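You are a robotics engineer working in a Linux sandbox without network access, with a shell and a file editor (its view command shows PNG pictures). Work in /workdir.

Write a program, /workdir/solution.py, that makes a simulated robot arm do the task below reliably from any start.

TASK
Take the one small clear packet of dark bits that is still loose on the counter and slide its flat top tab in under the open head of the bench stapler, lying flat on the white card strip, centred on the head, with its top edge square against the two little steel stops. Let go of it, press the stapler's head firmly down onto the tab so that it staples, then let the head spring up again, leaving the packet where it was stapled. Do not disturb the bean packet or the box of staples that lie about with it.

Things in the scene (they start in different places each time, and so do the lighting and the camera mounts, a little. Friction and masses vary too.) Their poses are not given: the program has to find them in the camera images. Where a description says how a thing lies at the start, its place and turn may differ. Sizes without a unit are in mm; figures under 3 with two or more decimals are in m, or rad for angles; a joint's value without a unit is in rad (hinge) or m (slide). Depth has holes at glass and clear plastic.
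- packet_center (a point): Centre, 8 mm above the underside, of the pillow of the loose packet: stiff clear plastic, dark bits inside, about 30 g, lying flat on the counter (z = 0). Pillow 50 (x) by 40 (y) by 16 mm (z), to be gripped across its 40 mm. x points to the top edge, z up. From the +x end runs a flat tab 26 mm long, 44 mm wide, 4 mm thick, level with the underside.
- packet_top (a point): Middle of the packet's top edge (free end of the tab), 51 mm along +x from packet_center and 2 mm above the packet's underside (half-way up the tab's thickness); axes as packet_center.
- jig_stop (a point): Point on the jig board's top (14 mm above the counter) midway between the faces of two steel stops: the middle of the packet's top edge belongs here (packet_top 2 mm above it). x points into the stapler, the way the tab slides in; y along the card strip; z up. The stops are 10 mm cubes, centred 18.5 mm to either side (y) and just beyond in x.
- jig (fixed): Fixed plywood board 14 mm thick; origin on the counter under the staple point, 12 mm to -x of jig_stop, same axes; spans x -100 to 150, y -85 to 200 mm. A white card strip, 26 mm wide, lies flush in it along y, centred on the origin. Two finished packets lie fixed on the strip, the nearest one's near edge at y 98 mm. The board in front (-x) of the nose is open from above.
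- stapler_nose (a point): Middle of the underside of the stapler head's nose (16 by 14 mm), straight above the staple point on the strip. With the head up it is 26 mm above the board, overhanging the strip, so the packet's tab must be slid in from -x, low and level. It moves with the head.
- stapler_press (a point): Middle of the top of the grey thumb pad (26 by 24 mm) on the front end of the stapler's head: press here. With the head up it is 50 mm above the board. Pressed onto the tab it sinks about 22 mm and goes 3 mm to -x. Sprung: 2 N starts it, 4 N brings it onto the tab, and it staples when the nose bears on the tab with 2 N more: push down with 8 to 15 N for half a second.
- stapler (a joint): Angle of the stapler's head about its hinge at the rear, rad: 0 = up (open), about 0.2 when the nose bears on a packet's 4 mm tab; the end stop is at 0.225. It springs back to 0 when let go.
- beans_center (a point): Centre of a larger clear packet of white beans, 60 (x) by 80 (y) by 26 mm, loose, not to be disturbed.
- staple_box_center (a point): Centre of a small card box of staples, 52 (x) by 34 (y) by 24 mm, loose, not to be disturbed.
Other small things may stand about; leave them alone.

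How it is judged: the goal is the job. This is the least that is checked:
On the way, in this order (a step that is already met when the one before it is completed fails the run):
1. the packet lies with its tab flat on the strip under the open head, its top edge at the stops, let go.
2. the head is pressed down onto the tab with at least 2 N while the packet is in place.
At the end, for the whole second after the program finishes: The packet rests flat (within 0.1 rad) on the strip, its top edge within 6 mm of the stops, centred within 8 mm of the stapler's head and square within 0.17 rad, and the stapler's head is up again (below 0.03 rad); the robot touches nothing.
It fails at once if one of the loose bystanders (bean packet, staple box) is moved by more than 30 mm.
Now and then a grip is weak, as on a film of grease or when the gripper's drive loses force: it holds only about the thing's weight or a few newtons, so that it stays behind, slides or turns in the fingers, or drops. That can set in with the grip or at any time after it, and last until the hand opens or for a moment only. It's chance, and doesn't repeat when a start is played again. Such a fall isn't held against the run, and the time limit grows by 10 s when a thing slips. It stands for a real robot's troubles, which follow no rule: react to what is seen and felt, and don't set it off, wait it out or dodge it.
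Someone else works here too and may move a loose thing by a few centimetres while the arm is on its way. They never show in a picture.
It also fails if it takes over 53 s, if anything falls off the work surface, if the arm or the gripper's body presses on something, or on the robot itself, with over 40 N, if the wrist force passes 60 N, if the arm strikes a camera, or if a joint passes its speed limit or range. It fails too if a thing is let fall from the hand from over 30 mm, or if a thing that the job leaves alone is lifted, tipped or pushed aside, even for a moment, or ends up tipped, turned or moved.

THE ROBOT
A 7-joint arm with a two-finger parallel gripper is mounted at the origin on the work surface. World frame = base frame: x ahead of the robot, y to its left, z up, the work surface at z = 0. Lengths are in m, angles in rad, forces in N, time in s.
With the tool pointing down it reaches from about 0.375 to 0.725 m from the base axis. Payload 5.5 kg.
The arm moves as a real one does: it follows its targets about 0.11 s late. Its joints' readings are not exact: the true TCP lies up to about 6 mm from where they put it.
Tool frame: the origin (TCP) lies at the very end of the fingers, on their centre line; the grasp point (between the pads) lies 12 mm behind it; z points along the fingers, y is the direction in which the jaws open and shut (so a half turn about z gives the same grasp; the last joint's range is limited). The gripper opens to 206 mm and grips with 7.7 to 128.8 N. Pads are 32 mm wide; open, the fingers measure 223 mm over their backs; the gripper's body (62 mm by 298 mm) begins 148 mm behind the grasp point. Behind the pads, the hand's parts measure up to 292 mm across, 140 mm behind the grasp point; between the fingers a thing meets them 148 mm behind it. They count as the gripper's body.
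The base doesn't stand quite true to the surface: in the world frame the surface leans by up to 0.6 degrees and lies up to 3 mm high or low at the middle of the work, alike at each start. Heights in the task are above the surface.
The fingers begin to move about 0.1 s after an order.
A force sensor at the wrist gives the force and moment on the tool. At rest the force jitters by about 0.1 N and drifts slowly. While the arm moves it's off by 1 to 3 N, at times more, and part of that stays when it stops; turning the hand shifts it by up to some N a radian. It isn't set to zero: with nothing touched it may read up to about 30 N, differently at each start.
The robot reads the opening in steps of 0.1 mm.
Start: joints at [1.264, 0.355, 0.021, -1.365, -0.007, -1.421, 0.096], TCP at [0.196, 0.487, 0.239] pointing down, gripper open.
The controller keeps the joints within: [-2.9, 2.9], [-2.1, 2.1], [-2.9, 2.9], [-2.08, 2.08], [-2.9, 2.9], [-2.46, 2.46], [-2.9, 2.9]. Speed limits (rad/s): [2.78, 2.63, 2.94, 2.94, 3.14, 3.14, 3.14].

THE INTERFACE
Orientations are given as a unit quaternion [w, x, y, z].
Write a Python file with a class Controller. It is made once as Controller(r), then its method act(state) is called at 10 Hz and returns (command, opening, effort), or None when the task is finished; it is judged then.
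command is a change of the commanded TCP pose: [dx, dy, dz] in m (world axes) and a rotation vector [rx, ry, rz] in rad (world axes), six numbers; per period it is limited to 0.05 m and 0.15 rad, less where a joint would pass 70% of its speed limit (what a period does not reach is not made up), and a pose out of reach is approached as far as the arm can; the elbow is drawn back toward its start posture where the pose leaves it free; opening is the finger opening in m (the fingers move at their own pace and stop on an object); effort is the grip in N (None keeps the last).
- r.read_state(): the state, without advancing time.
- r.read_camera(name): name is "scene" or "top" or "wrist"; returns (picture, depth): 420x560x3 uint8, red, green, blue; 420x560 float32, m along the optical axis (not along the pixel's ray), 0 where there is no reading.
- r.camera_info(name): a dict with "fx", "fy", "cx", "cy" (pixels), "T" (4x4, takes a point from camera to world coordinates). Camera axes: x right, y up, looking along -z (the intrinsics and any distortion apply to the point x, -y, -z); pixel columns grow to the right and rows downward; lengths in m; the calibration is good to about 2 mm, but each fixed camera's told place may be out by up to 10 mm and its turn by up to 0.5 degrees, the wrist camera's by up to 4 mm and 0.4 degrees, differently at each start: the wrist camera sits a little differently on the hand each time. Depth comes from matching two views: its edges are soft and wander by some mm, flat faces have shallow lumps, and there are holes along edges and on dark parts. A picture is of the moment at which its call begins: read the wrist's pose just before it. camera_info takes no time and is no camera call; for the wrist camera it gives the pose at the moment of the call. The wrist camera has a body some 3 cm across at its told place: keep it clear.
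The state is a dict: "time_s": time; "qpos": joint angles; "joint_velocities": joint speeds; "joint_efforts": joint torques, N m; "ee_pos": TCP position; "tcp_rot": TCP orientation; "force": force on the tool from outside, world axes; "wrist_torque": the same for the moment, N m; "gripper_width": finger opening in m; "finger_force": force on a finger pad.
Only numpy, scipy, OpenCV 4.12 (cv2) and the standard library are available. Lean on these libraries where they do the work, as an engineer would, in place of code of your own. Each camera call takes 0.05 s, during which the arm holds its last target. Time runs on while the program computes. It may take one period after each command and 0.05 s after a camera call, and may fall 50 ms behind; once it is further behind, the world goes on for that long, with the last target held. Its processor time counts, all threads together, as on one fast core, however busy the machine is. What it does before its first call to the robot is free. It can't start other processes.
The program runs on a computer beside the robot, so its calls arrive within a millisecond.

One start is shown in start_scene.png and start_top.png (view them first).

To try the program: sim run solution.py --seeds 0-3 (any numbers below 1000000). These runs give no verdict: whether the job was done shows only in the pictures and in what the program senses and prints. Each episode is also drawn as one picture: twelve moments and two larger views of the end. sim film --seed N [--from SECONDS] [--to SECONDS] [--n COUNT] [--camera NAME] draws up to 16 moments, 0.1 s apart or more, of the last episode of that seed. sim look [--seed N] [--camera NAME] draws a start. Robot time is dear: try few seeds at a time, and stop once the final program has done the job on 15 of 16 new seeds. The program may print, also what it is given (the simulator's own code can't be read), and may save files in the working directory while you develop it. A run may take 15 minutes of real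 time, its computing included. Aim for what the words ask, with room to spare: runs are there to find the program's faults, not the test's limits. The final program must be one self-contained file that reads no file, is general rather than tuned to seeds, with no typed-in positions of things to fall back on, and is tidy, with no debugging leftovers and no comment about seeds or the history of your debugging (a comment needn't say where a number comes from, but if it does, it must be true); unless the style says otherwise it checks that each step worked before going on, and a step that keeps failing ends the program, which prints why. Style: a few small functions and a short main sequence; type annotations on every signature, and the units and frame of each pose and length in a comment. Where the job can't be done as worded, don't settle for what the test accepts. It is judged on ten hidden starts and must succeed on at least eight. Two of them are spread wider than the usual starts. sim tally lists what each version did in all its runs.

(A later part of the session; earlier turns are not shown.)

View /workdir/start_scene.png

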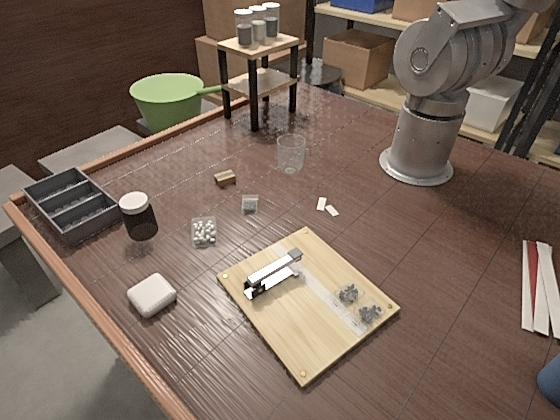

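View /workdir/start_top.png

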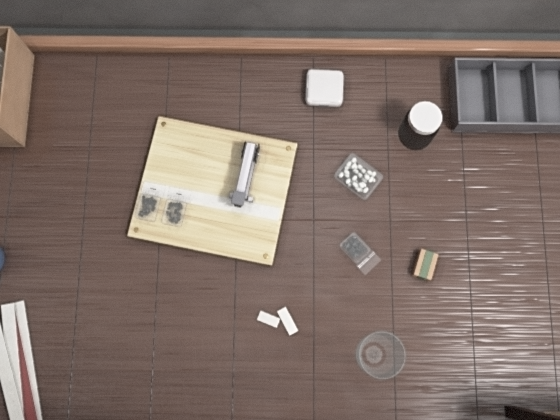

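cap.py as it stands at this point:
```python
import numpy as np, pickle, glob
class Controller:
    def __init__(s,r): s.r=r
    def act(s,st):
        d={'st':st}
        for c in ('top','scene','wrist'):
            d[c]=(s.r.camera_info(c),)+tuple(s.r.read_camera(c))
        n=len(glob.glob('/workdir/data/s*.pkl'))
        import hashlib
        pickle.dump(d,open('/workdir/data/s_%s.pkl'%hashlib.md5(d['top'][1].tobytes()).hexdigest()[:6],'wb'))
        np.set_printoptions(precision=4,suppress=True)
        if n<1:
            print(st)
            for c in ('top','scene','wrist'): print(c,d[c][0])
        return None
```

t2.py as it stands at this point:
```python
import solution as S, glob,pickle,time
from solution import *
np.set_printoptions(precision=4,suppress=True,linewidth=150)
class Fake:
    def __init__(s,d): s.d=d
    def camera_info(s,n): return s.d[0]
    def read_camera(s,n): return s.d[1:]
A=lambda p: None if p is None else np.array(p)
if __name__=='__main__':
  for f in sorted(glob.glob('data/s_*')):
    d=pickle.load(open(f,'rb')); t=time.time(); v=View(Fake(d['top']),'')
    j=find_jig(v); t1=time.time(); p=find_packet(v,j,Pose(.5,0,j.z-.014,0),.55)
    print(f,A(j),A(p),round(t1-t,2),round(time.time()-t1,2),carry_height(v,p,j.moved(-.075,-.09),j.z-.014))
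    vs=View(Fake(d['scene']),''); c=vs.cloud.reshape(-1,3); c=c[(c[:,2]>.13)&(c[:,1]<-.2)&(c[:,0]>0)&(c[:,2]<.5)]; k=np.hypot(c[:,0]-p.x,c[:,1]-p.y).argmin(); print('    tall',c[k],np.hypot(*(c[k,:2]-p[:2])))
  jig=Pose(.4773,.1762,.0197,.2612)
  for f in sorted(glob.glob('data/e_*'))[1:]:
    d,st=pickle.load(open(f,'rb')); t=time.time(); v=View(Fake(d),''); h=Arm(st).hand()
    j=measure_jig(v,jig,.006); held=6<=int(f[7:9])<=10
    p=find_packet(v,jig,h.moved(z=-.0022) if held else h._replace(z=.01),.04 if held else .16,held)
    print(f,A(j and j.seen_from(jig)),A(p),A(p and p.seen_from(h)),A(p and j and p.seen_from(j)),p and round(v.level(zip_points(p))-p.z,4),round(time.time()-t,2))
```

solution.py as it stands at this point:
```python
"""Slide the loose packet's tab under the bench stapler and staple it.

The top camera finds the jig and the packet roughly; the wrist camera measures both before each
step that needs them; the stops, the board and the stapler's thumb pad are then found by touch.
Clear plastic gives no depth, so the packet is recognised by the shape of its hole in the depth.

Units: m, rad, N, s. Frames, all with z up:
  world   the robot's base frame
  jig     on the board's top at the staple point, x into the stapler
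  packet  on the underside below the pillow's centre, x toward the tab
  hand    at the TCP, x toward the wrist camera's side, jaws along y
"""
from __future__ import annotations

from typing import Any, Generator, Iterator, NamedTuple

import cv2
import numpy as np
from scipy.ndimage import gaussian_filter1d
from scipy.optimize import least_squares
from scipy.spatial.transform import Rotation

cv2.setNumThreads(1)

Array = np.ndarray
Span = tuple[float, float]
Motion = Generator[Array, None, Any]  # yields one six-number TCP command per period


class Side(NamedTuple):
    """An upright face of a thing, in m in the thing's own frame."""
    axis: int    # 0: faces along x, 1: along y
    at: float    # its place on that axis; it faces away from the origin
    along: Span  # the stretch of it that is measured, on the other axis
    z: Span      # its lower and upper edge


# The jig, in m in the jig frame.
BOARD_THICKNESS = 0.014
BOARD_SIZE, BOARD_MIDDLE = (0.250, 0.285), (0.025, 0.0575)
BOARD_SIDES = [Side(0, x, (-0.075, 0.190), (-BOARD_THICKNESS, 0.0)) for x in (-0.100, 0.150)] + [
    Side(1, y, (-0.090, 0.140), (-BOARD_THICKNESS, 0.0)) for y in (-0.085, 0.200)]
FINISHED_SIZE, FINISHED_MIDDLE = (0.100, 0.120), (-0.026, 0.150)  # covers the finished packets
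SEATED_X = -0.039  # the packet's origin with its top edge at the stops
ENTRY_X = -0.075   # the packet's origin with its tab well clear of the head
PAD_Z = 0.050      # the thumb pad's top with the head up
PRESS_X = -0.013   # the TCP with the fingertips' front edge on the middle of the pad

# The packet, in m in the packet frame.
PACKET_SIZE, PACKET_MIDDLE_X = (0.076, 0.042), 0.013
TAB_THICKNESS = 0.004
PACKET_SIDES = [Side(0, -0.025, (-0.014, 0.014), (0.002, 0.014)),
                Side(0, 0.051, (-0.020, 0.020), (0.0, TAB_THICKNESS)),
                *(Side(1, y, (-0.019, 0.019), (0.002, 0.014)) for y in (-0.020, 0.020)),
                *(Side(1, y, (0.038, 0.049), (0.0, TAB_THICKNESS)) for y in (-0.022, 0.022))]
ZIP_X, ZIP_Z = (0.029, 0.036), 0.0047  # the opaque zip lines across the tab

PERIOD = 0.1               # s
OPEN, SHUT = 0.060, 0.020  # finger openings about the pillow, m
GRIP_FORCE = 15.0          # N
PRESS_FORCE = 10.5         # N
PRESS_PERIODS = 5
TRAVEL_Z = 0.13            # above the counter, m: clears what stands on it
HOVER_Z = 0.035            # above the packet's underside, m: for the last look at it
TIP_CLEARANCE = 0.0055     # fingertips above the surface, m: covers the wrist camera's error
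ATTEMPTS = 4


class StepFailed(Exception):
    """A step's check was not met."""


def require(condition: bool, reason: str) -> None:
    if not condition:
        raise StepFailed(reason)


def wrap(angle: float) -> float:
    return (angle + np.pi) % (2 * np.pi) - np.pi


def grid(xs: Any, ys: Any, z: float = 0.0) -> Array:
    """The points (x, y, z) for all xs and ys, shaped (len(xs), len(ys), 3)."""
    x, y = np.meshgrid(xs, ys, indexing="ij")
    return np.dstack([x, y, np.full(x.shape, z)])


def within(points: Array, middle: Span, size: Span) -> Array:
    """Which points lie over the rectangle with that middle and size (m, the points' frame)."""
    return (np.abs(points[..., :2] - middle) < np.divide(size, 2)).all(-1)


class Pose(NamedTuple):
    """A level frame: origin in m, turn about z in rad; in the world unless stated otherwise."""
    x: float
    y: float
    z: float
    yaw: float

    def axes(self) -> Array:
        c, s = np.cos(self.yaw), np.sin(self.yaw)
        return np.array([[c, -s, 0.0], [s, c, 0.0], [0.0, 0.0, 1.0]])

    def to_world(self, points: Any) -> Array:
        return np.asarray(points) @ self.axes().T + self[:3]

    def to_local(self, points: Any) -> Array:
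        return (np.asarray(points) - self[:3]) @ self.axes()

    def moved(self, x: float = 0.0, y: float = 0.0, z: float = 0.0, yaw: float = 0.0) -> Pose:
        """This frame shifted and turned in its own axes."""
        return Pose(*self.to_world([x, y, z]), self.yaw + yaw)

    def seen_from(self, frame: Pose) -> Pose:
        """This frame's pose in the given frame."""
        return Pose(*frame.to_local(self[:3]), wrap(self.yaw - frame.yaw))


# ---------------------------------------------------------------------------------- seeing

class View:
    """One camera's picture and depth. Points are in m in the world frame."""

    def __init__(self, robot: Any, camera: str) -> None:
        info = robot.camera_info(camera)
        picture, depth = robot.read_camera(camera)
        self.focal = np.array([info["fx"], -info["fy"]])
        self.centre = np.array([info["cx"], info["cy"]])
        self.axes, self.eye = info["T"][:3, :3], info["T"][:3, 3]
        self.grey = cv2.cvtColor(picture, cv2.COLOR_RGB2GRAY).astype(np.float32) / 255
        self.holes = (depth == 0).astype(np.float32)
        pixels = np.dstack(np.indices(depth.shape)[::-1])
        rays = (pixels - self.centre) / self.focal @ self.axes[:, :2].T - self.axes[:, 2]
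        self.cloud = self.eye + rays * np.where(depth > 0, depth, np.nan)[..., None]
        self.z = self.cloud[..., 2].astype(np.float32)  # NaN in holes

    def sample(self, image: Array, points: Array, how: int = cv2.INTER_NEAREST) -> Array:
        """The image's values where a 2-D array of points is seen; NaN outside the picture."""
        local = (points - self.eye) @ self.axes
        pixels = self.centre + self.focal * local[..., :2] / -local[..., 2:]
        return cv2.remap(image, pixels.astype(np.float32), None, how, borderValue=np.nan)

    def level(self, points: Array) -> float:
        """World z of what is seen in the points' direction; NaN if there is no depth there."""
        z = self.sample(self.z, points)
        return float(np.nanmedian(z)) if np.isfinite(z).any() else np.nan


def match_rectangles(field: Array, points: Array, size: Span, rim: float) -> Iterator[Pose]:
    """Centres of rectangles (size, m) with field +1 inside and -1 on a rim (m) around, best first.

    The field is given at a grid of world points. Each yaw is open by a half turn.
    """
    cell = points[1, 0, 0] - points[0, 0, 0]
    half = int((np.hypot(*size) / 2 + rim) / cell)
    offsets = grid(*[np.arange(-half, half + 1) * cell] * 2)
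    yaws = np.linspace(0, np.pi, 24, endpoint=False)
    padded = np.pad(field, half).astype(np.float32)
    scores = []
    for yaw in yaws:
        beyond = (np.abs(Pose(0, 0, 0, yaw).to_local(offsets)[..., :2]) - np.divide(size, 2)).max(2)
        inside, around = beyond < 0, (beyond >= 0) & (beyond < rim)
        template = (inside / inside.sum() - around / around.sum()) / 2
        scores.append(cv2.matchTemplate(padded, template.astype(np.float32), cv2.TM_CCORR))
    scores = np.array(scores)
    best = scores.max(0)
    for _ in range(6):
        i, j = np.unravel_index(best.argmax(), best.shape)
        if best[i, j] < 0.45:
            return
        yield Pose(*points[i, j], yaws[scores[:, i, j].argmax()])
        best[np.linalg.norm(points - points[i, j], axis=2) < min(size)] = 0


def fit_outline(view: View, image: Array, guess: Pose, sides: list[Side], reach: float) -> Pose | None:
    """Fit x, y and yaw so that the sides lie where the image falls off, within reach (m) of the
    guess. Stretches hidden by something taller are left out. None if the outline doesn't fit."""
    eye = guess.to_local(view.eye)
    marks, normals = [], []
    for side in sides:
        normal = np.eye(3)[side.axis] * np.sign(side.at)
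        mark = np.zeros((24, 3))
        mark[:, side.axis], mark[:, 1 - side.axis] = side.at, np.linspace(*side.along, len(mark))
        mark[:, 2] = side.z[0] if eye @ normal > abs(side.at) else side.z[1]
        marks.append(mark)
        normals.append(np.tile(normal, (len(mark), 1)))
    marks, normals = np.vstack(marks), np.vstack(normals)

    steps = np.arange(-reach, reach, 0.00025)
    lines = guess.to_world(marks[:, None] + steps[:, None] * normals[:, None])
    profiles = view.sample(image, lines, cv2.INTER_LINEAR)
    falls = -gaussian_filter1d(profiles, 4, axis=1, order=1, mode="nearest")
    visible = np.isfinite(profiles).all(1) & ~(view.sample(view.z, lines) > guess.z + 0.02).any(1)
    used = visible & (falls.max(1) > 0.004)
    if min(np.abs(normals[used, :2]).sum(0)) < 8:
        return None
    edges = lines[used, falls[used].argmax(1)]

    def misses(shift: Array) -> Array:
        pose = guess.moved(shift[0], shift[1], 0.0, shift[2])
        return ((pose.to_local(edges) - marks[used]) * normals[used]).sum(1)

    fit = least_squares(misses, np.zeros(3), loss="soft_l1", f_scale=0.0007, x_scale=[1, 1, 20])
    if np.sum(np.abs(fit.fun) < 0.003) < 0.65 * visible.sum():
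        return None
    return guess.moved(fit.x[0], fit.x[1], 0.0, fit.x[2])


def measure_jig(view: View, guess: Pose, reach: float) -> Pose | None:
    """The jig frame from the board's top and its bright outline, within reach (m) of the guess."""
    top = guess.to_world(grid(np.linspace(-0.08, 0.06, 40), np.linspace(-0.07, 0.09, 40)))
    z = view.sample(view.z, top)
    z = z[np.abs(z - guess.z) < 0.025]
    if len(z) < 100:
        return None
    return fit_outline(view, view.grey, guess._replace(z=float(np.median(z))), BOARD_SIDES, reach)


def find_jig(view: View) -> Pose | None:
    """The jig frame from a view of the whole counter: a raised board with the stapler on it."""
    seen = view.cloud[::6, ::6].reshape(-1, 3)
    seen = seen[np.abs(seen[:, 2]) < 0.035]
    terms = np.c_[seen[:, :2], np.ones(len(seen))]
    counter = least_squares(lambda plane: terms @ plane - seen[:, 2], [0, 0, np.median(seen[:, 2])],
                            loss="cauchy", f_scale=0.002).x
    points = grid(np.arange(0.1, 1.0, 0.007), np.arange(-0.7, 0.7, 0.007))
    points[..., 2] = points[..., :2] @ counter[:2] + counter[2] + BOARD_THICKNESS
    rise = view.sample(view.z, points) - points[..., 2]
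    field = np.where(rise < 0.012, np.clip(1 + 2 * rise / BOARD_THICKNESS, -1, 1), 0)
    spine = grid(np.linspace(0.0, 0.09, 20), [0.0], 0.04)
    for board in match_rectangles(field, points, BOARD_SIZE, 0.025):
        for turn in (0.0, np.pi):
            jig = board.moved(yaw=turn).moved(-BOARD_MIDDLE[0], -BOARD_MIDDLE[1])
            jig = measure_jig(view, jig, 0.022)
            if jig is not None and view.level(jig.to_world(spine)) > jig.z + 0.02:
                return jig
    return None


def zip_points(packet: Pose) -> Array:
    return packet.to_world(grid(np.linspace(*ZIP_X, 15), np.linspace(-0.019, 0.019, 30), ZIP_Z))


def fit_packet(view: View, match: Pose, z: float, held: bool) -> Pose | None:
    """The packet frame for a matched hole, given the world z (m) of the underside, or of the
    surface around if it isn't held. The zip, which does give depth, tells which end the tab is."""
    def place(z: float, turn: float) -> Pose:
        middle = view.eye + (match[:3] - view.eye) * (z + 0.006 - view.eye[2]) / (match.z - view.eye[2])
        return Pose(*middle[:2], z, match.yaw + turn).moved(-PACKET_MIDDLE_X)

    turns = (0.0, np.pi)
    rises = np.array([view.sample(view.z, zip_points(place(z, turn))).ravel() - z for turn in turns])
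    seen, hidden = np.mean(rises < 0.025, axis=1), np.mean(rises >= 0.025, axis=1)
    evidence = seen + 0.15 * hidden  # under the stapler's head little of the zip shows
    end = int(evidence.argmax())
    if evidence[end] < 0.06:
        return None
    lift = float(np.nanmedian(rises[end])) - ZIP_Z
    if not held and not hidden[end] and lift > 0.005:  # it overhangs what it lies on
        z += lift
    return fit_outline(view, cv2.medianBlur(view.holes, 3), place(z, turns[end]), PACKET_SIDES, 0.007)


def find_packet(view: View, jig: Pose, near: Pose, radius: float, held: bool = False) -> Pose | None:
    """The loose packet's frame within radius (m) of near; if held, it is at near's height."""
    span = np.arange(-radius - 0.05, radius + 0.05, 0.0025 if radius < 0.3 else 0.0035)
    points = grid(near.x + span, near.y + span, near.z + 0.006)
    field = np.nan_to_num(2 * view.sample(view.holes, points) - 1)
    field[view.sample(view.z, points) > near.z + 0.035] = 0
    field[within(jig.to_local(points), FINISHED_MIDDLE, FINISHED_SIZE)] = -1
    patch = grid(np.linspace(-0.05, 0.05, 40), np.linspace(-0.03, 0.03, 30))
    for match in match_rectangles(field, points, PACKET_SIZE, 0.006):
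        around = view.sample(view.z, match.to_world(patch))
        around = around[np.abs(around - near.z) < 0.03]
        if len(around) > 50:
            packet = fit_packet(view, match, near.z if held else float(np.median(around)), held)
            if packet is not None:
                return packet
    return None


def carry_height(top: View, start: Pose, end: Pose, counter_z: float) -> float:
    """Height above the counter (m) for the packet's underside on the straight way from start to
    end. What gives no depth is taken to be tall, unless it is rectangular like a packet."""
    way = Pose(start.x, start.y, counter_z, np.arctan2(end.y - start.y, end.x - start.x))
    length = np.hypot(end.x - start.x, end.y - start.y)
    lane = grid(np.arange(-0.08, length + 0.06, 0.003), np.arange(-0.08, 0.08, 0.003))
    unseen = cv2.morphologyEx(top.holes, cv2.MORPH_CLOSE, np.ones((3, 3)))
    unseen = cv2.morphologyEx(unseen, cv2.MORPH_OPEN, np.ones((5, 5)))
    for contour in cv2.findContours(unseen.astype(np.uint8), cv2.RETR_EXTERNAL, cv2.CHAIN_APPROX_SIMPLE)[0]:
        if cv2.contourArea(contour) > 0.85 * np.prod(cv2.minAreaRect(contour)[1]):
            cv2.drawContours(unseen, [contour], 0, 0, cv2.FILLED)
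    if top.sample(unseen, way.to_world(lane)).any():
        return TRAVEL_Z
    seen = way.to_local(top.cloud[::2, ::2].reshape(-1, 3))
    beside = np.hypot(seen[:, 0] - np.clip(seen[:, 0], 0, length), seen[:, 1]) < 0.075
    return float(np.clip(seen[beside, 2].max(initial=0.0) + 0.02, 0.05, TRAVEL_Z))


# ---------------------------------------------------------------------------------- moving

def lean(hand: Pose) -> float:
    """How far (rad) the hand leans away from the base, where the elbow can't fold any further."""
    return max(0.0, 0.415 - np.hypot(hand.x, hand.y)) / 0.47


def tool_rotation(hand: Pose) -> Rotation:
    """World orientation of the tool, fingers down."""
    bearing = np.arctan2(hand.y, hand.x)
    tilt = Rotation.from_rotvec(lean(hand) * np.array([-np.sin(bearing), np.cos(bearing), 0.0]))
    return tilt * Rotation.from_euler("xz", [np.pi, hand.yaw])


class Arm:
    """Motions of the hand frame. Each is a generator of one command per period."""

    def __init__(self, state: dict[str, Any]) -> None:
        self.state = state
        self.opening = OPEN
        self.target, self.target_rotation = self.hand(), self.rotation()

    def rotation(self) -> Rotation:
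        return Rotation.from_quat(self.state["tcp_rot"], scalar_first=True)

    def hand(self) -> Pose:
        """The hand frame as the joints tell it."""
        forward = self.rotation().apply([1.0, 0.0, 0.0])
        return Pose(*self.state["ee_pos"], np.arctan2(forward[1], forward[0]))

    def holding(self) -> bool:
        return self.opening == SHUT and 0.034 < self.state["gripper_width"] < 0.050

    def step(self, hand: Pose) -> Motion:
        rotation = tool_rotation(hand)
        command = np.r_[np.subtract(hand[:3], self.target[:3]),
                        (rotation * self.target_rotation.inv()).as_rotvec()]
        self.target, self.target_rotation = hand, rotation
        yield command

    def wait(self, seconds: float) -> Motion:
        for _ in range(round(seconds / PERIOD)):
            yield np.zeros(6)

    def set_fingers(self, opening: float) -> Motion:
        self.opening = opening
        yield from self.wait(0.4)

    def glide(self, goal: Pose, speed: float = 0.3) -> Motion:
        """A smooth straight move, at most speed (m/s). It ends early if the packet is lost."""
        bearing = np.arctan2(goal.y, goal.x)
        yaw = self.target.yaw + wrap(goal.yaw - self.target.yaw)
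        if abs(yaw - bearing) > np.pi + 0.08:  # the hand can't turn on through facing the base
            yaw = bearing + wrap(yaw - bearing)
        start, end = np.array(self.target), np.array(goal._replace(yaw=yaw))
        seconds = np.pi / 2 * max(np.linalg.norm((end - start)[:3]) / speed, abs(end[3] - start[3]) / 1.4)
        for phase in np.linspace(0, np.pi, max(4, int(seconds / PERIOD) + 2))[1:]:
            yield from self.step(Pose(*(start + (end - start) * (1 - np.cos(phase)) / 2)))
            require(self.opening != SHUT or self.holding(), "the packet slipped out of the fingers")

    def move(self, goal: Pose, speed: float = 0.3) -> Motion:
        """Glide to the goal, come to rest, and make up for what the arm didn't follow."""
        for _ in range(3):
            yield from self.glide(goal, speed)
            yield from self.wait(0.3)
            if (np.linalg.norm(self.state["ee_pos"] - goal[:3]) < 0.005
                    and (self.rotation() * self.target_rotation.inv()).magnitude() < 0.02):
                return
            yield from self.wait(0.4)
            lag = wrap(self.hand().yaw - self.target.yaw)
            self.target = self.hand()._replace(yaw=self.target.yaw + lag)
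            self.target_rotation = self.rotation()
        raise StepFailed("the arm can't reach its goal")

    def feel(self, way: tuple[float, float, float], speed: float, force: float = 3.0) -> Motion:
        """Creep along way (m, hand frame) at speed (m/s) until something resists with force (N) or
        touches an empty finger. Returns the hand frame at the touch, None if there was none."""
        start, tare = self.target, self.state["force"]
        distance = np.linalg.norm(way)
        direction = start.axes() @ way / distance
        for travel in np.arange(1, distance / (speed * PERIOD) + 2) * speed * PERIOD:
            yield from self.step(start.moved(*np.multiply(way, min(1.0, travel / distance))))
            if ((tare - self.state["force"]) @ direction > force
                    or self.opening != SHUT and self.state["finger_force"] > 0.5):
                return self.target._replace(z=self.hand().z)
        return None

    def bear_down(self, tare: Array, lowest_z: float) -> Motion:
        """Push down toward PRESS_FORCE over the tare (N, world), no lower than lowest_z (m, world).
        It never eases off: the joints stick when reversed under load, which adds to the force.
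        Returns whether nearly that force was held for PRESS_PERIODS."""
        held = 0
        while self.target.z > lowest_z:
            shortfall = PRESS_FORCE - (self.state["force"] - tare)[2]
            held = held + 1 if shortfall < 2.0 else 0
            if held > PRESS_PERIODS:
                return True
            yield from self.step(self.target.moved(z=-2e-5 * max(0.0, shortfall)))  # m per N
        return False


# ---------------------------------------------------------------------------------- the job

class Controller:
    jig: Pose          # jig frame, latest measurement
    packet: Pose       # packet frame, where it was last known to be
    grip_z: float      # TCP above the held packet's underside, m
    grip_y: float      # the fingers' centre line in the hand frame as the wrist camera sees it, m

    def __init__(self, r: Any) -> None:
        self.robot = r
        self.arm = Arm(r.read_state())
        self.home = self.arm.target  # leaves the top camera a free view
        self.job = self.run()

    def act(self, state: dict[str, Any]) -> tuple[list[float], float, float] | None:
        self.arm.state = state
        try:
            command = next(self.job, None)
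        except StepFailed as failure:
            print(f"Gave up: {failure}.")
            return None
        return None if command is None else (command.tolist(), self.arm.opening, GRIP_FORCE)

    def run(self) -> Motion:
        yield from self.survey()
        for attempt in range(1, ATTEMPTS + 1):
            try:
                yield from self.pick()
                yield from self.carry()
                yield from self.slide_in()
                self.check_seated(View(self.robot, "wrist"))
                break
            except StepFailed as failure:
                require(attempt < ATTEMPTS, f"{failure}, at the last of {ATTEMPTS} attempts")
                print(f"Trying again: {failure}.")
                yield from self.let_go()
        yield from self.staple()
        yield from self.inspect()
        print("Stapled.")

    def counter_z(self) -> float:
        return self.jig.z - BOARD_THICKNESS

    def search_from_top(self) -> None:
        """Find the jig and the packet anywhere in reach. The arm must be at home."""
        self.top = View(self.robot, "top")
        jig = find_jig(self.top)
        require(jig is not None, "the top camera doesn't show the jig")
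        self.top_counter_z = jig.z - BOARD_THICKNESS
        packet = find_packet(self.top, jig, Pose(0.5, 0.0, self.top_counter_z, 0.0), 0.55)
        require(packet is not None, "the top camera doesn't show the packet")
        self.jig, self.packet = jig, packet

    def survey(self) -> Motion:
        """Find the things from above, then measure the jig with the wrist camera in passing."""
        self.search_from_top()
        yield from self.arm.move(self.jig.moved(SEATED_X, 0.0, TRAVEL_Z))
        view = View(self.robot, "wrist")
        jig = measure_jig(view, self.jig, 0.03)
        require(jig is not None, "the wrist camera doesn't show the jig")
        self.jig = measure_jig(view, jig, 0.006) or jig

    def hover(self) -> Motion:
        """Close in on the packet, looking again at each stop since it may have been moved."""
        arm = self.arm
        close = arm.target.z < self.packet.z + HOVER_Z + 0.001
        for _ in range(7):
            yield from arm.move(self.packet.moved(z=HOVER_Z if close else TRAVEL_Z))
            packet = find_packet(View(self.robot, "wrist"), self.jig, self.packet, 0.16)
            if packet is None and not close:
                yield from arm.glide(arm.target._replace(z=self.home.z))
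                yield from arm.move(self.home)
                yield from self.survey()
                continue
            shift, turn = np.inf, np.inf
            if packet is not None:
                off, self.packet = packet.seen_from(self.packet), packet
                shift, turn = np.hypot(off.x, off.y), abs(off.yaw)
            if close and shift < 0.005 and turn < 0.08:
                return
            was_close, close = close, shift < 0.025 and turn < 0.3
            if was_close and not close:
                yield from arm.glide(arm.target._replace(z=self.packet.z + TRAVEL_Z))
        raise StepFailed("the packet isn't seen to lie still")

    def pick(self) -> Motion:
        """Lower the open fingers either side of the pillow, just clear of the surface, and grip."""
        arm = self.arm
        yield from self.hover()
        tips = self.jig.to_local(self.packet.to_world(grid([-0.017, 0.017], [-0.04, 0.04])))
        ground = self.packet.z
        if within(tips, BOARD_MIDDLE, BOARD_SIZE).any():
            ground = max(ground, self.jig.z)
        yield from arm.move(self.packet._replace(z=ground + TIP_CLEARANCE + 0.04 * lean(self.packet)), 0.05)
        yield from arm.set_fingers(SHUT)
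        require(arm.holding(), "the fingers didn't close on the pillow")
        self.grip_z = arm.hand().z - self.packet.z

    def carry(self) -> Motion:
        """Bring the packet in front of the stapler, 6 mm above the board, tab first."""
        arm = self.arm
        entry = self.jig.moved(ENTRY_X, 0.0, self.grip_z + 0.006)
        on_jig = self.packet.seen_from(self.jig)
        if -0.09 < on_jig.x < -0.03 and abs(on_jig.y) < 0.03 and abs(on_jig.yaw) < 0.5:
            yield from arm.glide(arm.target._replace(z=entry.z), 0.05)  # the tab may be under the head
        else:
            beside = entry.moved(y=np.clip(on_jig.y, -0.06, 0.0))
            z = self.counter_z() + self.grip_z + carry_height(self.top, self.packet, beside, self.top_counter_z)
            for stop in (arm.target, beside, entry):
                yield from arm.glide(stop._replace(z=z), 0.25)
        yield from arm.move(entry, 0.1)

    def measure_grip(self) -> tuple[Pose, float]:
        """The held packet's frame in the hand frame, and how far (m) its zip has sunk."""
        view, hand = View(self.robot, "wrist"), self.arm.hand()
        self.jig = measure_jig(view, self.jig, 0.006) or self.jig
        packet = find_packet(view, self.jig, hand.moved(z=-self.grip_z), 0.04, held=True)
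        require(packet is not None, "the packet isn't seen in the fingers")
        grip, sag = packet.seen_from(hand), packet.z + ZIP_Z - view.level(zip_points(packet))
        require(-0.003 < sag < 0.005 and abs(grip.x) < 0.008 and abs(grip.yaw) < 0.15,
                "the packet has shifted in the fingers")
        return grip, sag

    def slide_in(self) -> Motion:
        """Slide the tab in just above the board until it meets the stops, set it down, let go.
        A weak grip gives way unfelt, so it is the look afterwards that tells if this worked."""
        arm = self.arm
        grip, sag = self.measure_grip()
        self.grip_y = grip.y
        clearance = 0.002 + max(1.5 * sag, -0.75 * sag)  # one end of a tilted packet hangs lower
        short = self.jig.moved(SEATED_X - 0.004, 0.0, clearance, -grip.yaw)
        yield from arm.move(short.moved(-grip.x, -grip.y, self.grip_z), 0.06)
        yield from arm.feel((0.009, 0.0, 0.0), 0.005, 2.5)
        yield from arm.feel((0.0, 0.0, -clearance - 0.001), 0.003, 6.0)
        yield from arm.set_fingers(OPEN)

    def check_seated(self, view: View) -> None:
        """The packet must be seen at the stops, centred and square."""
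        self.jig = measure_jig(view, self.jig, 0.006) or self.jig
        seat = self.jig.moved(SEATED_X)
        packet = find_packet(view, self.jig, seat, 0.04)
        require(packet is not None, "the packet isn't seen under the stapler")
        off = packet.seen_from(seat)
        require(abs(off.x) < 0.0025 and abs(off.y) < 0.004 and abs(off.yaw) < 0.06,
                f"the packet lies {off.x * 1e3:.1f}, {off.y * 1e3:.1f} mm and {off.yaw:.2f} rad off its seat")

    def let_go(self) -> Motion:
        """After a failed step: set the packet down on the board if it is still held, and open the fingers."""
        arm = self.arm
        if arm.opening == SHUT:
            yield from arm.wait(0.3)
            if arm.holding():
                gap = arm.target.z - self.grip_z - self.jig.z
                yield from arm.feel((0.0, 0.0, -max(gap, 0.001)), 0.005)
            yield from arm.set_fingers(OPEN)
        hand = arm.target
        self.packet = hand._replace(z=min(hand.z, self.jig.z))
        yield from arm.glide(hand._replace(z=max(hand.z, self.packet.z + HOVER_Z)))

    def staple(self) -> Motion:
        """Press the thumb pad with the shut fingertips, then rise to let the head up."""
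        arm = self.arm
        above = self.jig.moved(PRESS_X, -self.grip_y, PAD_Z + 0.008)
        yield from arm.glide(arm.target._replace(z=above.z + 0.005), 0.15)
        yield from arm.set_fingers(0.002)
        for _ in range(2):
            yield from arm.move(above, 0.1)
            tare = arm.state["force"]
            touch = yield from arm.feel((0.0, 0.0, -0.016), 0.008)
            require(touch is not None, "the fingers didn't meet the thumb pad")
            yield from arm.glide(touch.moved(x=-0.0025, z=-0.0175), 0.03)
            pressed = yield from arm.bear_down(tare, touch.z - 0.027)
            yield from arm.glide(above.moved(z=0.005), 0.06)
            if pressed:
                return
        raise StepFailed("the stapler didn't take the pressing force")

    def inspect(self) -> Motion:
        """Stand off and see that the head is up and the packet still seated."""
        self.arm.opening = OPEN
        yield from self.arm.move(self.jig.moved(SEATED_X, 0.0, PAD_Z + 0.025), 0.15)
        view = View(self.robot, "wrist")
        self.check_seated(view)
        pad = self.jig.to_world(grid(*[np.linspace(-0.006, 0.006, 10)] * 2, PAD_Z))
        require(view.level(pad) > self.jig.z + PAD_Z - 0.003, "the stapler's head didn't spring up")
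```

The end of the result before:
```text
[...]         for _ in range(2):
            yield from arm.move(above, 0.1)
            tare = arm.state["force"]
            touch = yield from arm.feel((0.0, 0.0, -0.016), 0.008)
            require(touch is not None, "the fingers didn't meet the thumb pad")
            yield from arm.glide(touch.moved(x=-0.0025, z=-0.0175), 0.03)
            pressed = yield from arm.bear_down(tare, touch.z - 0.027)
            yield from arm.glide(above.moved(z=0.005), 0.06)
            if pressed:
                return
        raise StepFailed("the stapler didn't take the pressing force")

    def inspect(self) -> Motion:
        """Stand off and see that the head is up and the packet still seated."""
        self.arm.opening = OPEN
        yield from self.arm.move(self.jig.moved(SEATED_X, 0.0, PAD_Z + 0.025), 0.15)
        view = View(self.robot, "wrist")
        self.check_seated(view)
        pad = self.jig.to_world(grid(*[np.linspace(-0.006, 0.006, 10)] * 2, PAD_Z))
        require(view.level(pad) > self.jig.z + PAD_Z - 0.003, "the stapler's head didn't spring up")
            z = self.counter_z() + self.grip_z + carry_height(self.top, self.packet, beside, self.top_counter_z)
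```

```bash
cd /workdir; python3 - <<'E'
s=open('solution.py').read()
def rep(a,b):
    global s
    assert s.count(a)==1,a
    s=s.replace(a,b)
rep('''    def counter_z(self) -> float:
        return self.jig.z - BOARD_THICKNESS

    def search_from_top(self) -> None:
        """Find the jig and the packet anywhere in reach. The arm must be at home."""
''','''    def survey(self) -> Motion:
        """From home, find the things with the top camera; then measure the jig from the wrist."""
''')
rep('''        packet = find_packet(self.top, jig, Pose(0.5, 0.0, self.top_counter_z, 0.0), 0.55)
''','''        whole_counter = Pose(0.5, 0.0, self.top_counter_z, 0.0)
        packet = find_packet(self.top, jig, whole_counter, 0.55)
''')
rep('''        self.jig, self.packet = jig, packet

    def survey(self) -> Motion:
        """Find the things from above, then measure the jig with the wrist camera in passing."""
        self.search_from_top()
''','''        self.jig, self.packet = jig, packet
''')
rep('''            z = self.counter_z() + self.grip_z + carry_height(self.top, self.packet, beside, self.top_counter_z)
''','''            height = carry_height(self.top, self.packet, beside, self.top_counter_z)
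            z = self.jig.z - BOARD_THICKNESS + height + self.grip_z
''')
rep('''    jig: Pose          # jig frame, latest measurement
    packet: Pose       # packet frame, where it was last known to be
    grip_z: float      # TCP above the held packet's underside, m
    grip_y: float      # the fingers' centre line in the hand frame as the wrist camera sees it, m
''','''    """The job, as a sequence of motions that act() plays out one period at a time."""
    jig: Pose             # the jig frame in the world, latest measurement
    packet: Pose          # the packet frame in the world, where it was last known to be
    top: View             # the top camera's view of the counter
    top_counter_z: float  # the counter's world z in that view, m
    grip_z: float         # the TCP above the held packet's underside, m
    grip_y: float         # the fingers' centre line in the hand frame as the wrist camera sees it, m
''')
rep('''def zip_points(packet: Pose) -> Array:
''','''def zip_points(packet: Pose) -> Array:
    """World points (m) spread over the packet's zip."""
''')
rep("max(0.0, 0.415 - np.hypot(hand.x, hand.y)) / 0.47","max(0.0, UPRIGHT_REACH - np.hypot(hand.x, hand.y)) / WRIST_TO_TCP")
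a=s.index("PERIOD = 0.1"); b=s.index("class StepFailed")
s=s[:a]+'''PERIOD = 0.1               # s
UPRIGHT_REACH = 0.415      # m from the base axis: the nearest an upright hand gets to the counter
WRIST_TO_TCP = 0.47        # m
OPEN, SHUT = 0.060, 0.020  # finger openings about the pillow, m
FIST = 0.002               # finger opening for pressing, m
GRIP_FORCE = 15.0          # N
PRESS_FORCE = 10.5         # N
PRESS_PERIODS = 5          # how long the press is held
TRAVEL_Z = 0.13            # m above the counter: clears what stands on it
HOVER_Z = 0.035            # m above the packet's underside: for the last look at it
TIP_CLEARANCE = 0.0055     # m between fingertips and surface: covers the wrist camera's error
ATTEMPTS = 4


'''+s[b:]
rep("set_fingers(0.002)","set_fingers(FIST)")
rep('''        yield from arm.move(self.packet._replace(z=ground + TIP_CLEARANCE + 0.04 * lean(self.packet)), 0.05)
''','''        dip = 0.04 * lean(self.packet)  # m: one fingertip of a leaning hand hangs lower
        yield from arm.move(self.packet._replace(z=ground + TIP_CLEARANCE + dip), 0.05)
''')
rep('''"""After a failed step: set the packet down on the board if it is still held, and open the fingers."""''','''"""After a failed step: set the packet down on the board if it is still held, open the
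        fingers, and take the hand's place as where to look for it."""''')
rep('''    def step(self, hand: Pose) -> Motion:
''','''    def step(self, hand: Pose) -> Motion:
        """Make this hand frame the target in one period."""
''')
rep('''"""Motions of the hand frame. Each is a generator of one command per period."""''','''"""Motions of the hand frame in the world. Each is a generator of one command per period."""''')
rep('''def wrap(angle: float) -> float:
''','''def wrap(angle: float) -> float:
    """The same angle within +-pi, rad."""
''')
open('solution.py','w').write(s)
E
mkdir -p old; mv data/s_* old/; sed -i 's/if n<1:/if False:/' cap.py; sim run cap.py --seeds 100-131 | tail -1
cat > t4.py <<'E'
from t2 import *
T=[]
for f in sorted(glob.glob('data/s_*')):
    d=pickle.load(open(f,'rb')); v=View(Fake(d['top']),''); j=find_jig(v); p=j and find_packet(v,j,Pose(.5,0,j.z-.014,0),.55)
    im=d['top'][1][...,::-1].copy()
    if p:
        e=j.moved(-.075); print(f,A(j),A(p),'r',round(np.hypot(e.x,e.y),3),round(np.hypot(p.x,p.y),3),round(carry_height(v,p,j.moved(-.075,-.06),j.z-.014),3))
        for q in (j,p):
            l=(q.to_world([[0,0,0],[.07,0,0]])-v.eye)@v.axes; px=(v.centre+v.focal*l[:,:2]/-l[:,2:]).astype(int)
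            cv2.arrowedLine(im,tuple(map(int,px[0])),tuple(map(int,px[1])),(0,0,255),2)
    else: print(f,'FAIL',j)
    T.append(cv2.resize(im,None,fx=.7,fy=.7,interpolation=3))
cv2.imwrite('m.png',np.vstack([np.hstack(T[k:k+4]) for k in range(0,len(T),4)]))
E
python3 t4.py
```

View /workdir/m.png

```text
32 run
data/s_021aeb.pkl [0.5173 0.1719 0.0143 6.1906] [ 0.5544 -0.2366 -0.0039  1.3832] r 0.477 0.603 0.05
data/s_1f90ca.pkl [0.5717 0.1482 0.0176 0.2407] [ 0.4397 -0.2215  0.0034  3.1462] r 0.516 0.492 0.05
data/s_2b120f.pkl [0.5436 0.1715 0.0204 0.0672] [ 0.3774 -0.2859  0.002   0.4435] r 0.497 0.473 0.05
data/s_3b6595.pkl [0.5229 0.0204 0.0262 6.165 ] [ 0.5445 -0.2928  0.0074  1.9105] r 0.449 0.618 0.05
data/s_448f0e.pkl [0.5084 0.0636 0.0131 6.1824] [ 0.578  -0.2421 -0.0005  3.2774] r 0.44 0.627 0.05
data/s_460ad3.pkl [ 0.5483  0.1177  0.0127 -0.0251] [ 0.5478 -0.1493 -0.0037  4.5821] r 0.488 0.568 0.05
data/s_517c2b.pkl [ 0.4846  0.1308  0.0239 -0.052 ] [ 0.5124 -0.2814  0.0048  2.6644] r 0.431 0.585 0.05
data/s_52b991.pkl [0.597  0.0854 0.0192 0.2883] [ 0.6677 -0.128   0.0015  2.6211] r 0.529 0.68 0.05
data/s_581ba2.pkl [0.5501 0.1994 0.0139 6.0067] [ 0.5031 -0.2526 -0.0001  0.7318] r 0.526 0.563 0.05
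data/s_65c9f9.pkl [0.555  0.0661 0.0202 6.189 ] [ 0.4086 -0.2037  0.0063  4.4418] r 0.486 0.457 0.05
data/s_6fe086.pkl [0.5533 0.08   0.0242 6.0651] [ 0.3583 -0.2503  0.0066  6.2308] r 0.49 0.437 0.05
data/s_744da8.pkl [0.5549 0.0713 0.0133 0.1919] [ 0.4177 -0.3423 -0.0016  3.968 ] r 0.485 0.54 0.13
data/s_75e294.pkl [ 0.5363  0.1078  0.0138 -0.0025] [ 0.5014 -0.3111 -0.0057  0.1663] r 0.474 0.59 0.05
data/s_76a253.pkl [0.5566 0.2097 0.0168 6.1117] [ 0.541  -0.3622 -0.0014  2.7105] r 0.531 0.651 0.05
data/s_786774.pkl [0.5089 0.086  0.0063 0.0935] [ 0.5344 -0.1487 -0.0077  1.0501] r 0.441 0.555 0.13
data/s_816545.pkl [0.5034 0.1074 0.0234 0.2439] [ 0.6295 -0.1783  0.0083  2.5063] r 0.44 0.654 0.13
data/s_869006.pkl [ 0.4999 -0.0627  0.0183  0.0886] [ 0.5534 -0.4344  0.0024  2.2129] r 0.431 0.704 0.05
data/s_878820.pkl [0.5194 0.1152 0.0098 0.1395] [ 0.5669 -0.1915 -0.0043  4.916 ] r 0.457 0.598 0.05
data/s_8abd56.pkl [0.5661 0.0976 0.0184 0.2444] [ 0.507  -0.0972  0.0016  1.0389] r 0.5 0.516 0.05
data/s_b47088.pkl [0.5677 0.0723 0.0085 0.0023] [ 0.5199 -0.3476 -0.0063  2.1146] r 0.498 0.625 0.13
data/s_b72471.pkl [0.5382 0.1599 0.0291 5.9976] [ 0.6337 -0.2433  0.0118  2.9646] r 0.5 0.679 0.13
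data/s_be9c6d.pkl [0.56   0.089  0.0085 0.2641] [ 0.5194 -0.2514 -0.0093  0.2399] r 0.492 0.577 0.05
data/s_becb24.pkl [0.5513 0.1116 0.0124 6.0999] [ 0.5339 -0.0837 -0.0036  4.7865] r 0.494 0.54 0.05
data/s_c48cfb.pkl [0.5296 0.1573 0.015  0.2169] [ 0.4025 -0.1868 -0.0027  0.9464] r 0.478 0.444 0.05
data/s_ca76f4.pkl [0.637  0.0932 0.0161 0.144 ] [ 0.5883 -0.3713 -0.0031  2.3455] r 0.569 0.696 0.05
data/s_cedd8d.pkl [0.5561 0.0006 0.0131 0.0446] [ 0.4522 -0.3552 -0.0034  3.1649] r 0.481 0.575 0.051
data/s_cf8302.pkl [ 0.5914 -0.002   0.0202  0.123 ] [ 0.5984 -0.2946  0.005   1.2892] r 0.517 0.667 0.13
data/s_d87bc2.pkl [ 0.6048  0.0395  0.0174 -0.0536] [ 0.6214 -0.2102  0.      2.2625] r 0.532 0.656 0.05
data/s_dd3fca.pkl [0.5676 0.0756 0.015  6.1074] [ 0.4339 -0.3783 -0.0006  4.6315] r 0.502 0.576 0.05
data/s_df9017.pkl [0.511  0.1313 0.0148 6.0716] [ 0.4891 -0.2756 -0.0032  2.345 ] r 0.462 0.561 0.05
data/s_e8a82e.pkl [0.5788 0.1441 0.012  6.0586] [ 0.5499 -0.225  -0.0038  4.8301] r 0.531 0.594 0.05
data/s_fe6d19.pkl [0.5959 0.0647 0.013  0.0562] [ 0.4908 -0.2667 -0.0031  1.8069] r 0.525 0.559 0.05
```

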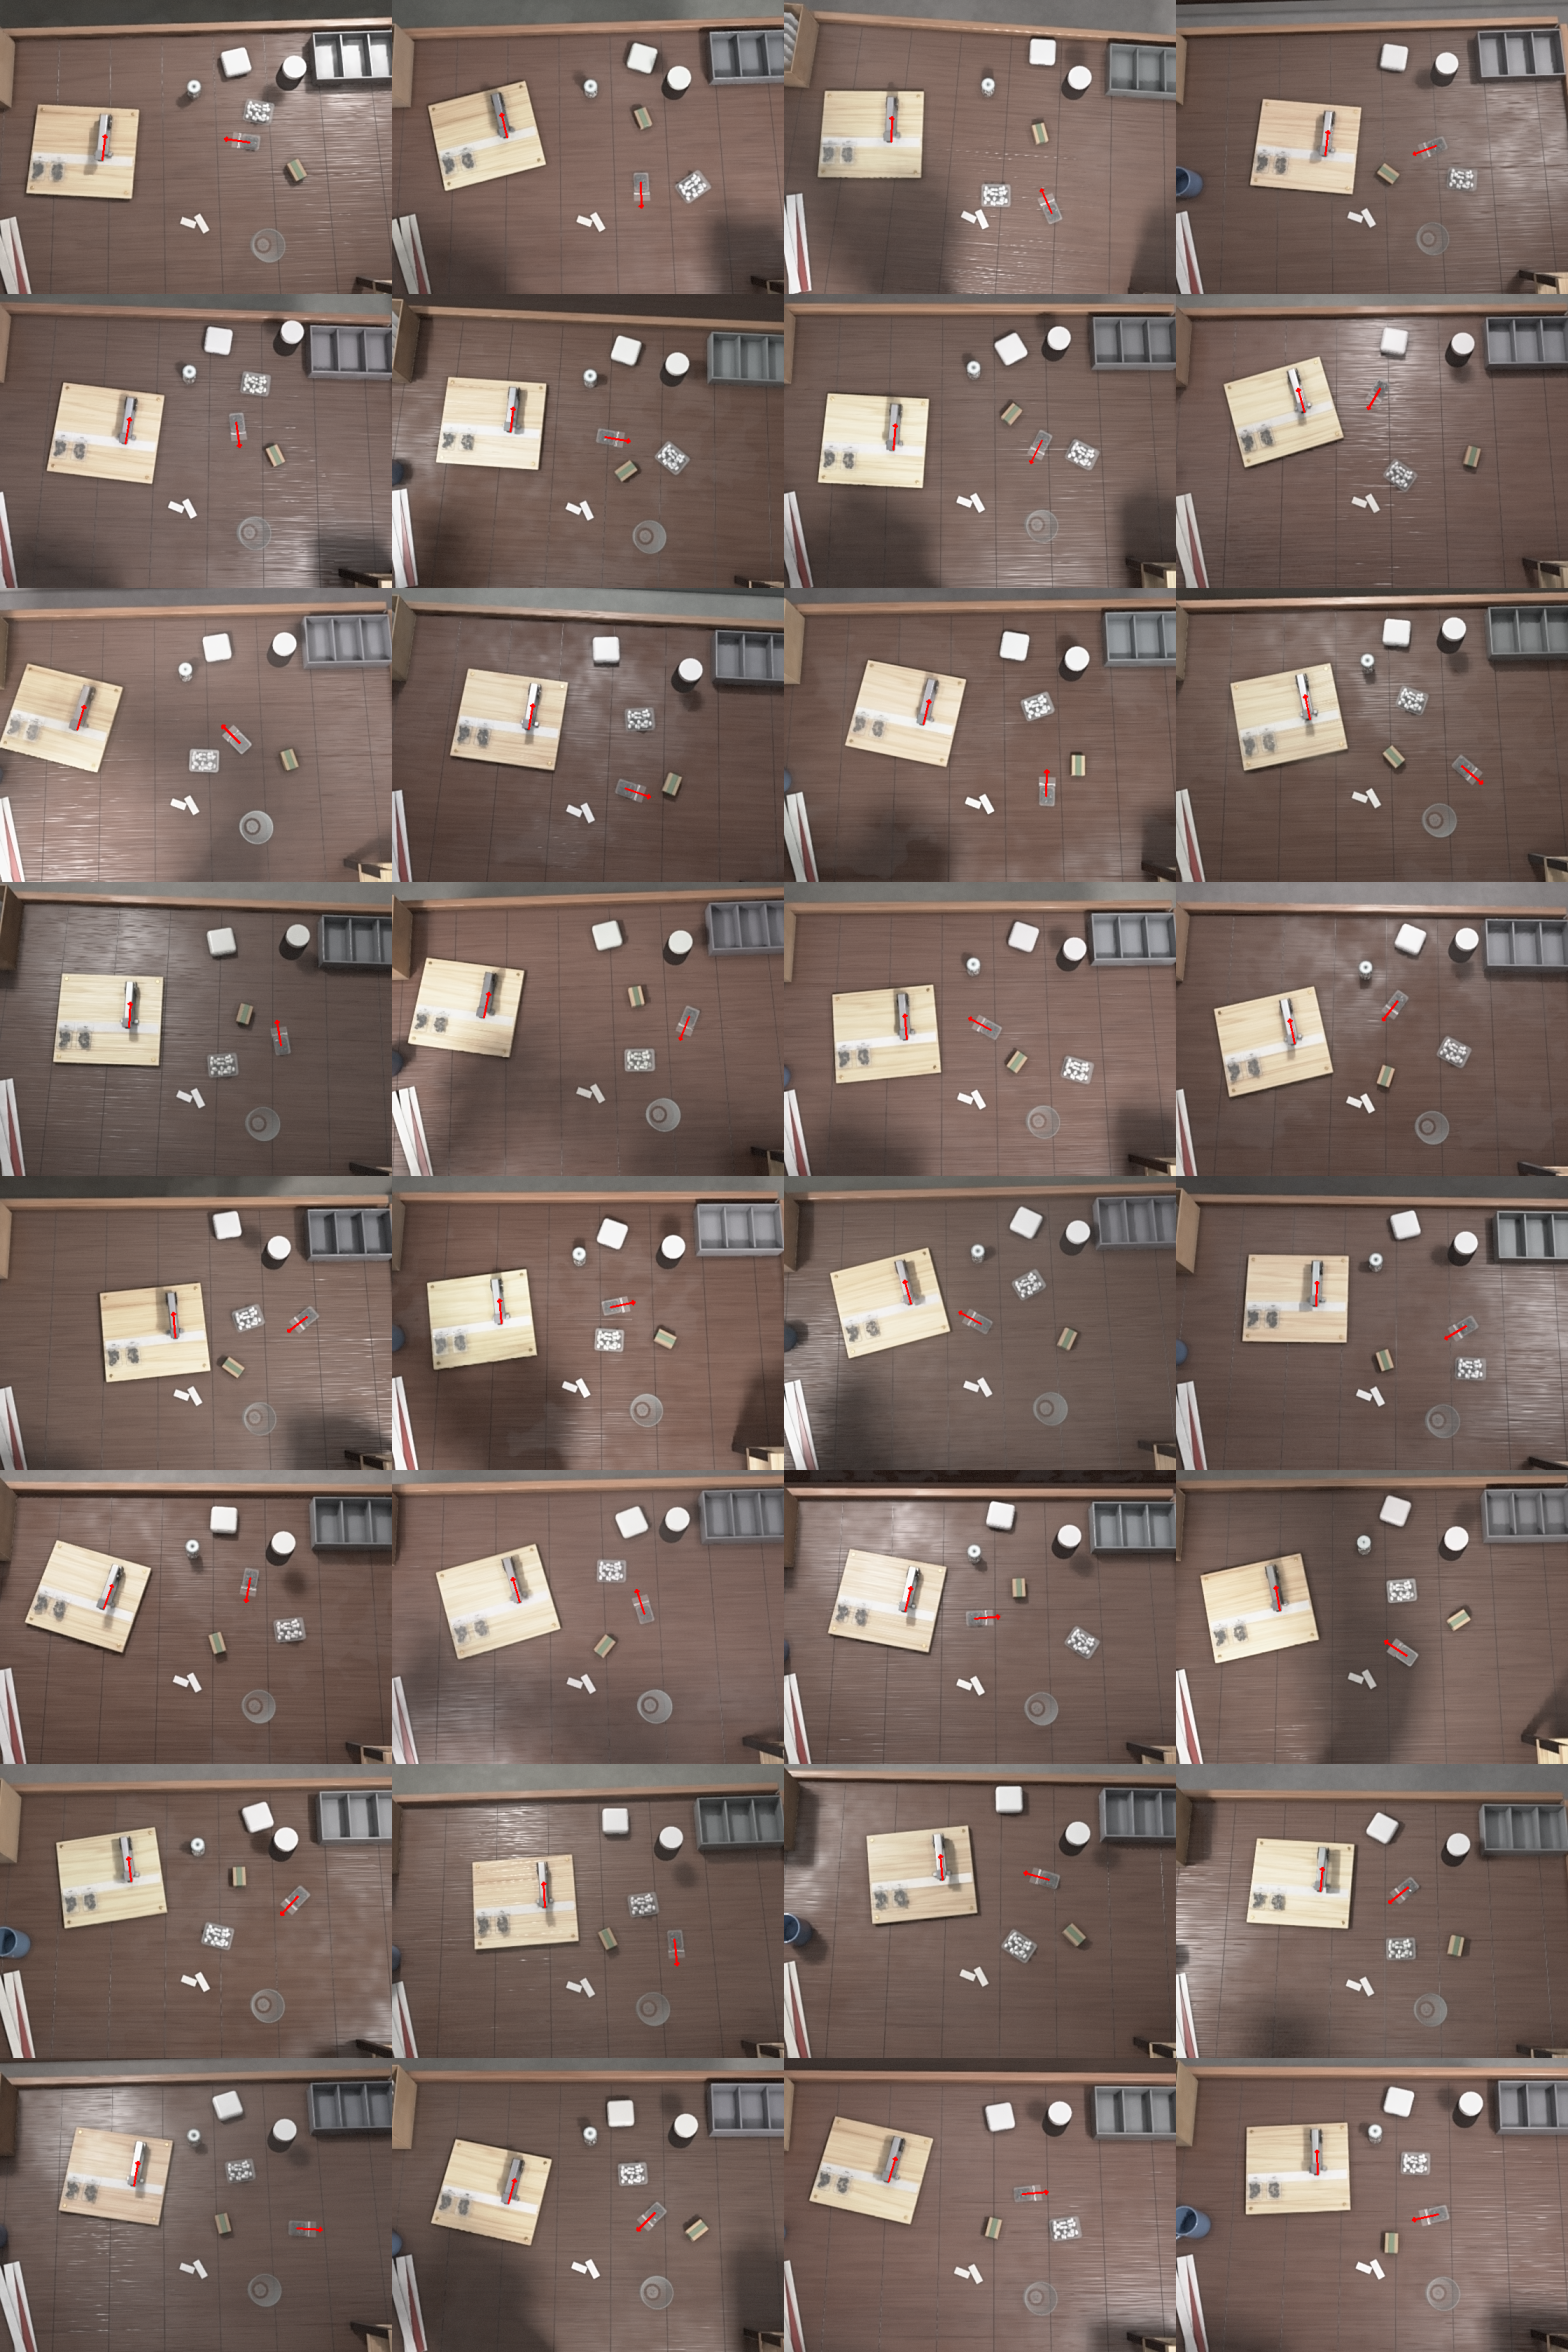

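```bash
cd /workdir; sim run solution.py --seeds 200-207 | sed 's/(forces smoothed[^)]*)//'
```

```text
seed 200: ran (26.72 s, 0.17 s of it while the program computed)
  peaks : {'wrist_N': 13.82, 'joint_speed': 0.47}
  printed:
    Stapled.
seed 201: ran (31.12 s, 0.17 s of it while the program computed)
  peaks : {'wrist_N': 11.03, 'joint_speed': 0.34}
  printed:
    Stapled.
seed 202: ran (28.07 s, 0.22 s of it while the program computed)
  peaks : {'wrist_N': 16.65, 'joint_speed': 0.25}
  printed:
    Stapled.
seed 203: stopped at 7.89 s: the force at the wrist passed 60 N (7.89 s, 0.17 s of it while the program computed)
  peaks : {'wrist_N': 60.04, 'joint_speed': 0.29}; upsets: ['packet was moved 23 mm at 4.8 s']
seed 204: ran (28.54 s, 0.09 s of it while the program computed)
  peaks : {'wrist_N': 14.31, 'joint_speed': 0.5}
  printed:
    Stapled.
seed 205: ran (27.45 s, 0.05 s of it while the program computed)
  peaks : {'wrist_N': 14.75, 'joint_speed': 0.38}; upsets: ['packet was moved 21 mm at 4.8 s']
  printed:
    Stapled.
seed 206: ran (31.55 s)
  peaks : {'wrist_N': 12.18, 'joint_speed': 0.27}; upsets: ['packet was moved 22 mm at 4.4 s']
  printed:
    Trying again: the packet slipped out of the fingers.
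    Stapled.
seed 207: ran (23.57 s, 0.07 s of it while the program computed)
  peaks : {'wrist_N': 14.78, 'joint_speed': 0.53}; upsets: ['packet was moved 16 mm at 2.3 s']
  printed:
    Stapled.
seed 200 drawn, picture: /workdir/pics/film_72_200.png
seed 201 drawn, picture: /workdir/pics/film_72_201.png
seed 202 drawn, picture: /workdir/pics/film_72_202.png
seed 203 drawn, picture: /workdir/pics/film_72_203.png
seed 204 drawn, picture: /workdir/pics/film_72_204.png
seed 205 drawn, picture: /workdir/pics/film_72_205.png
seed 206 drawn, picture: /workdir/pics/film_72_206.png
seed 207 drawn, picture: /workdir/pics/film_72_207.png
8 run
```

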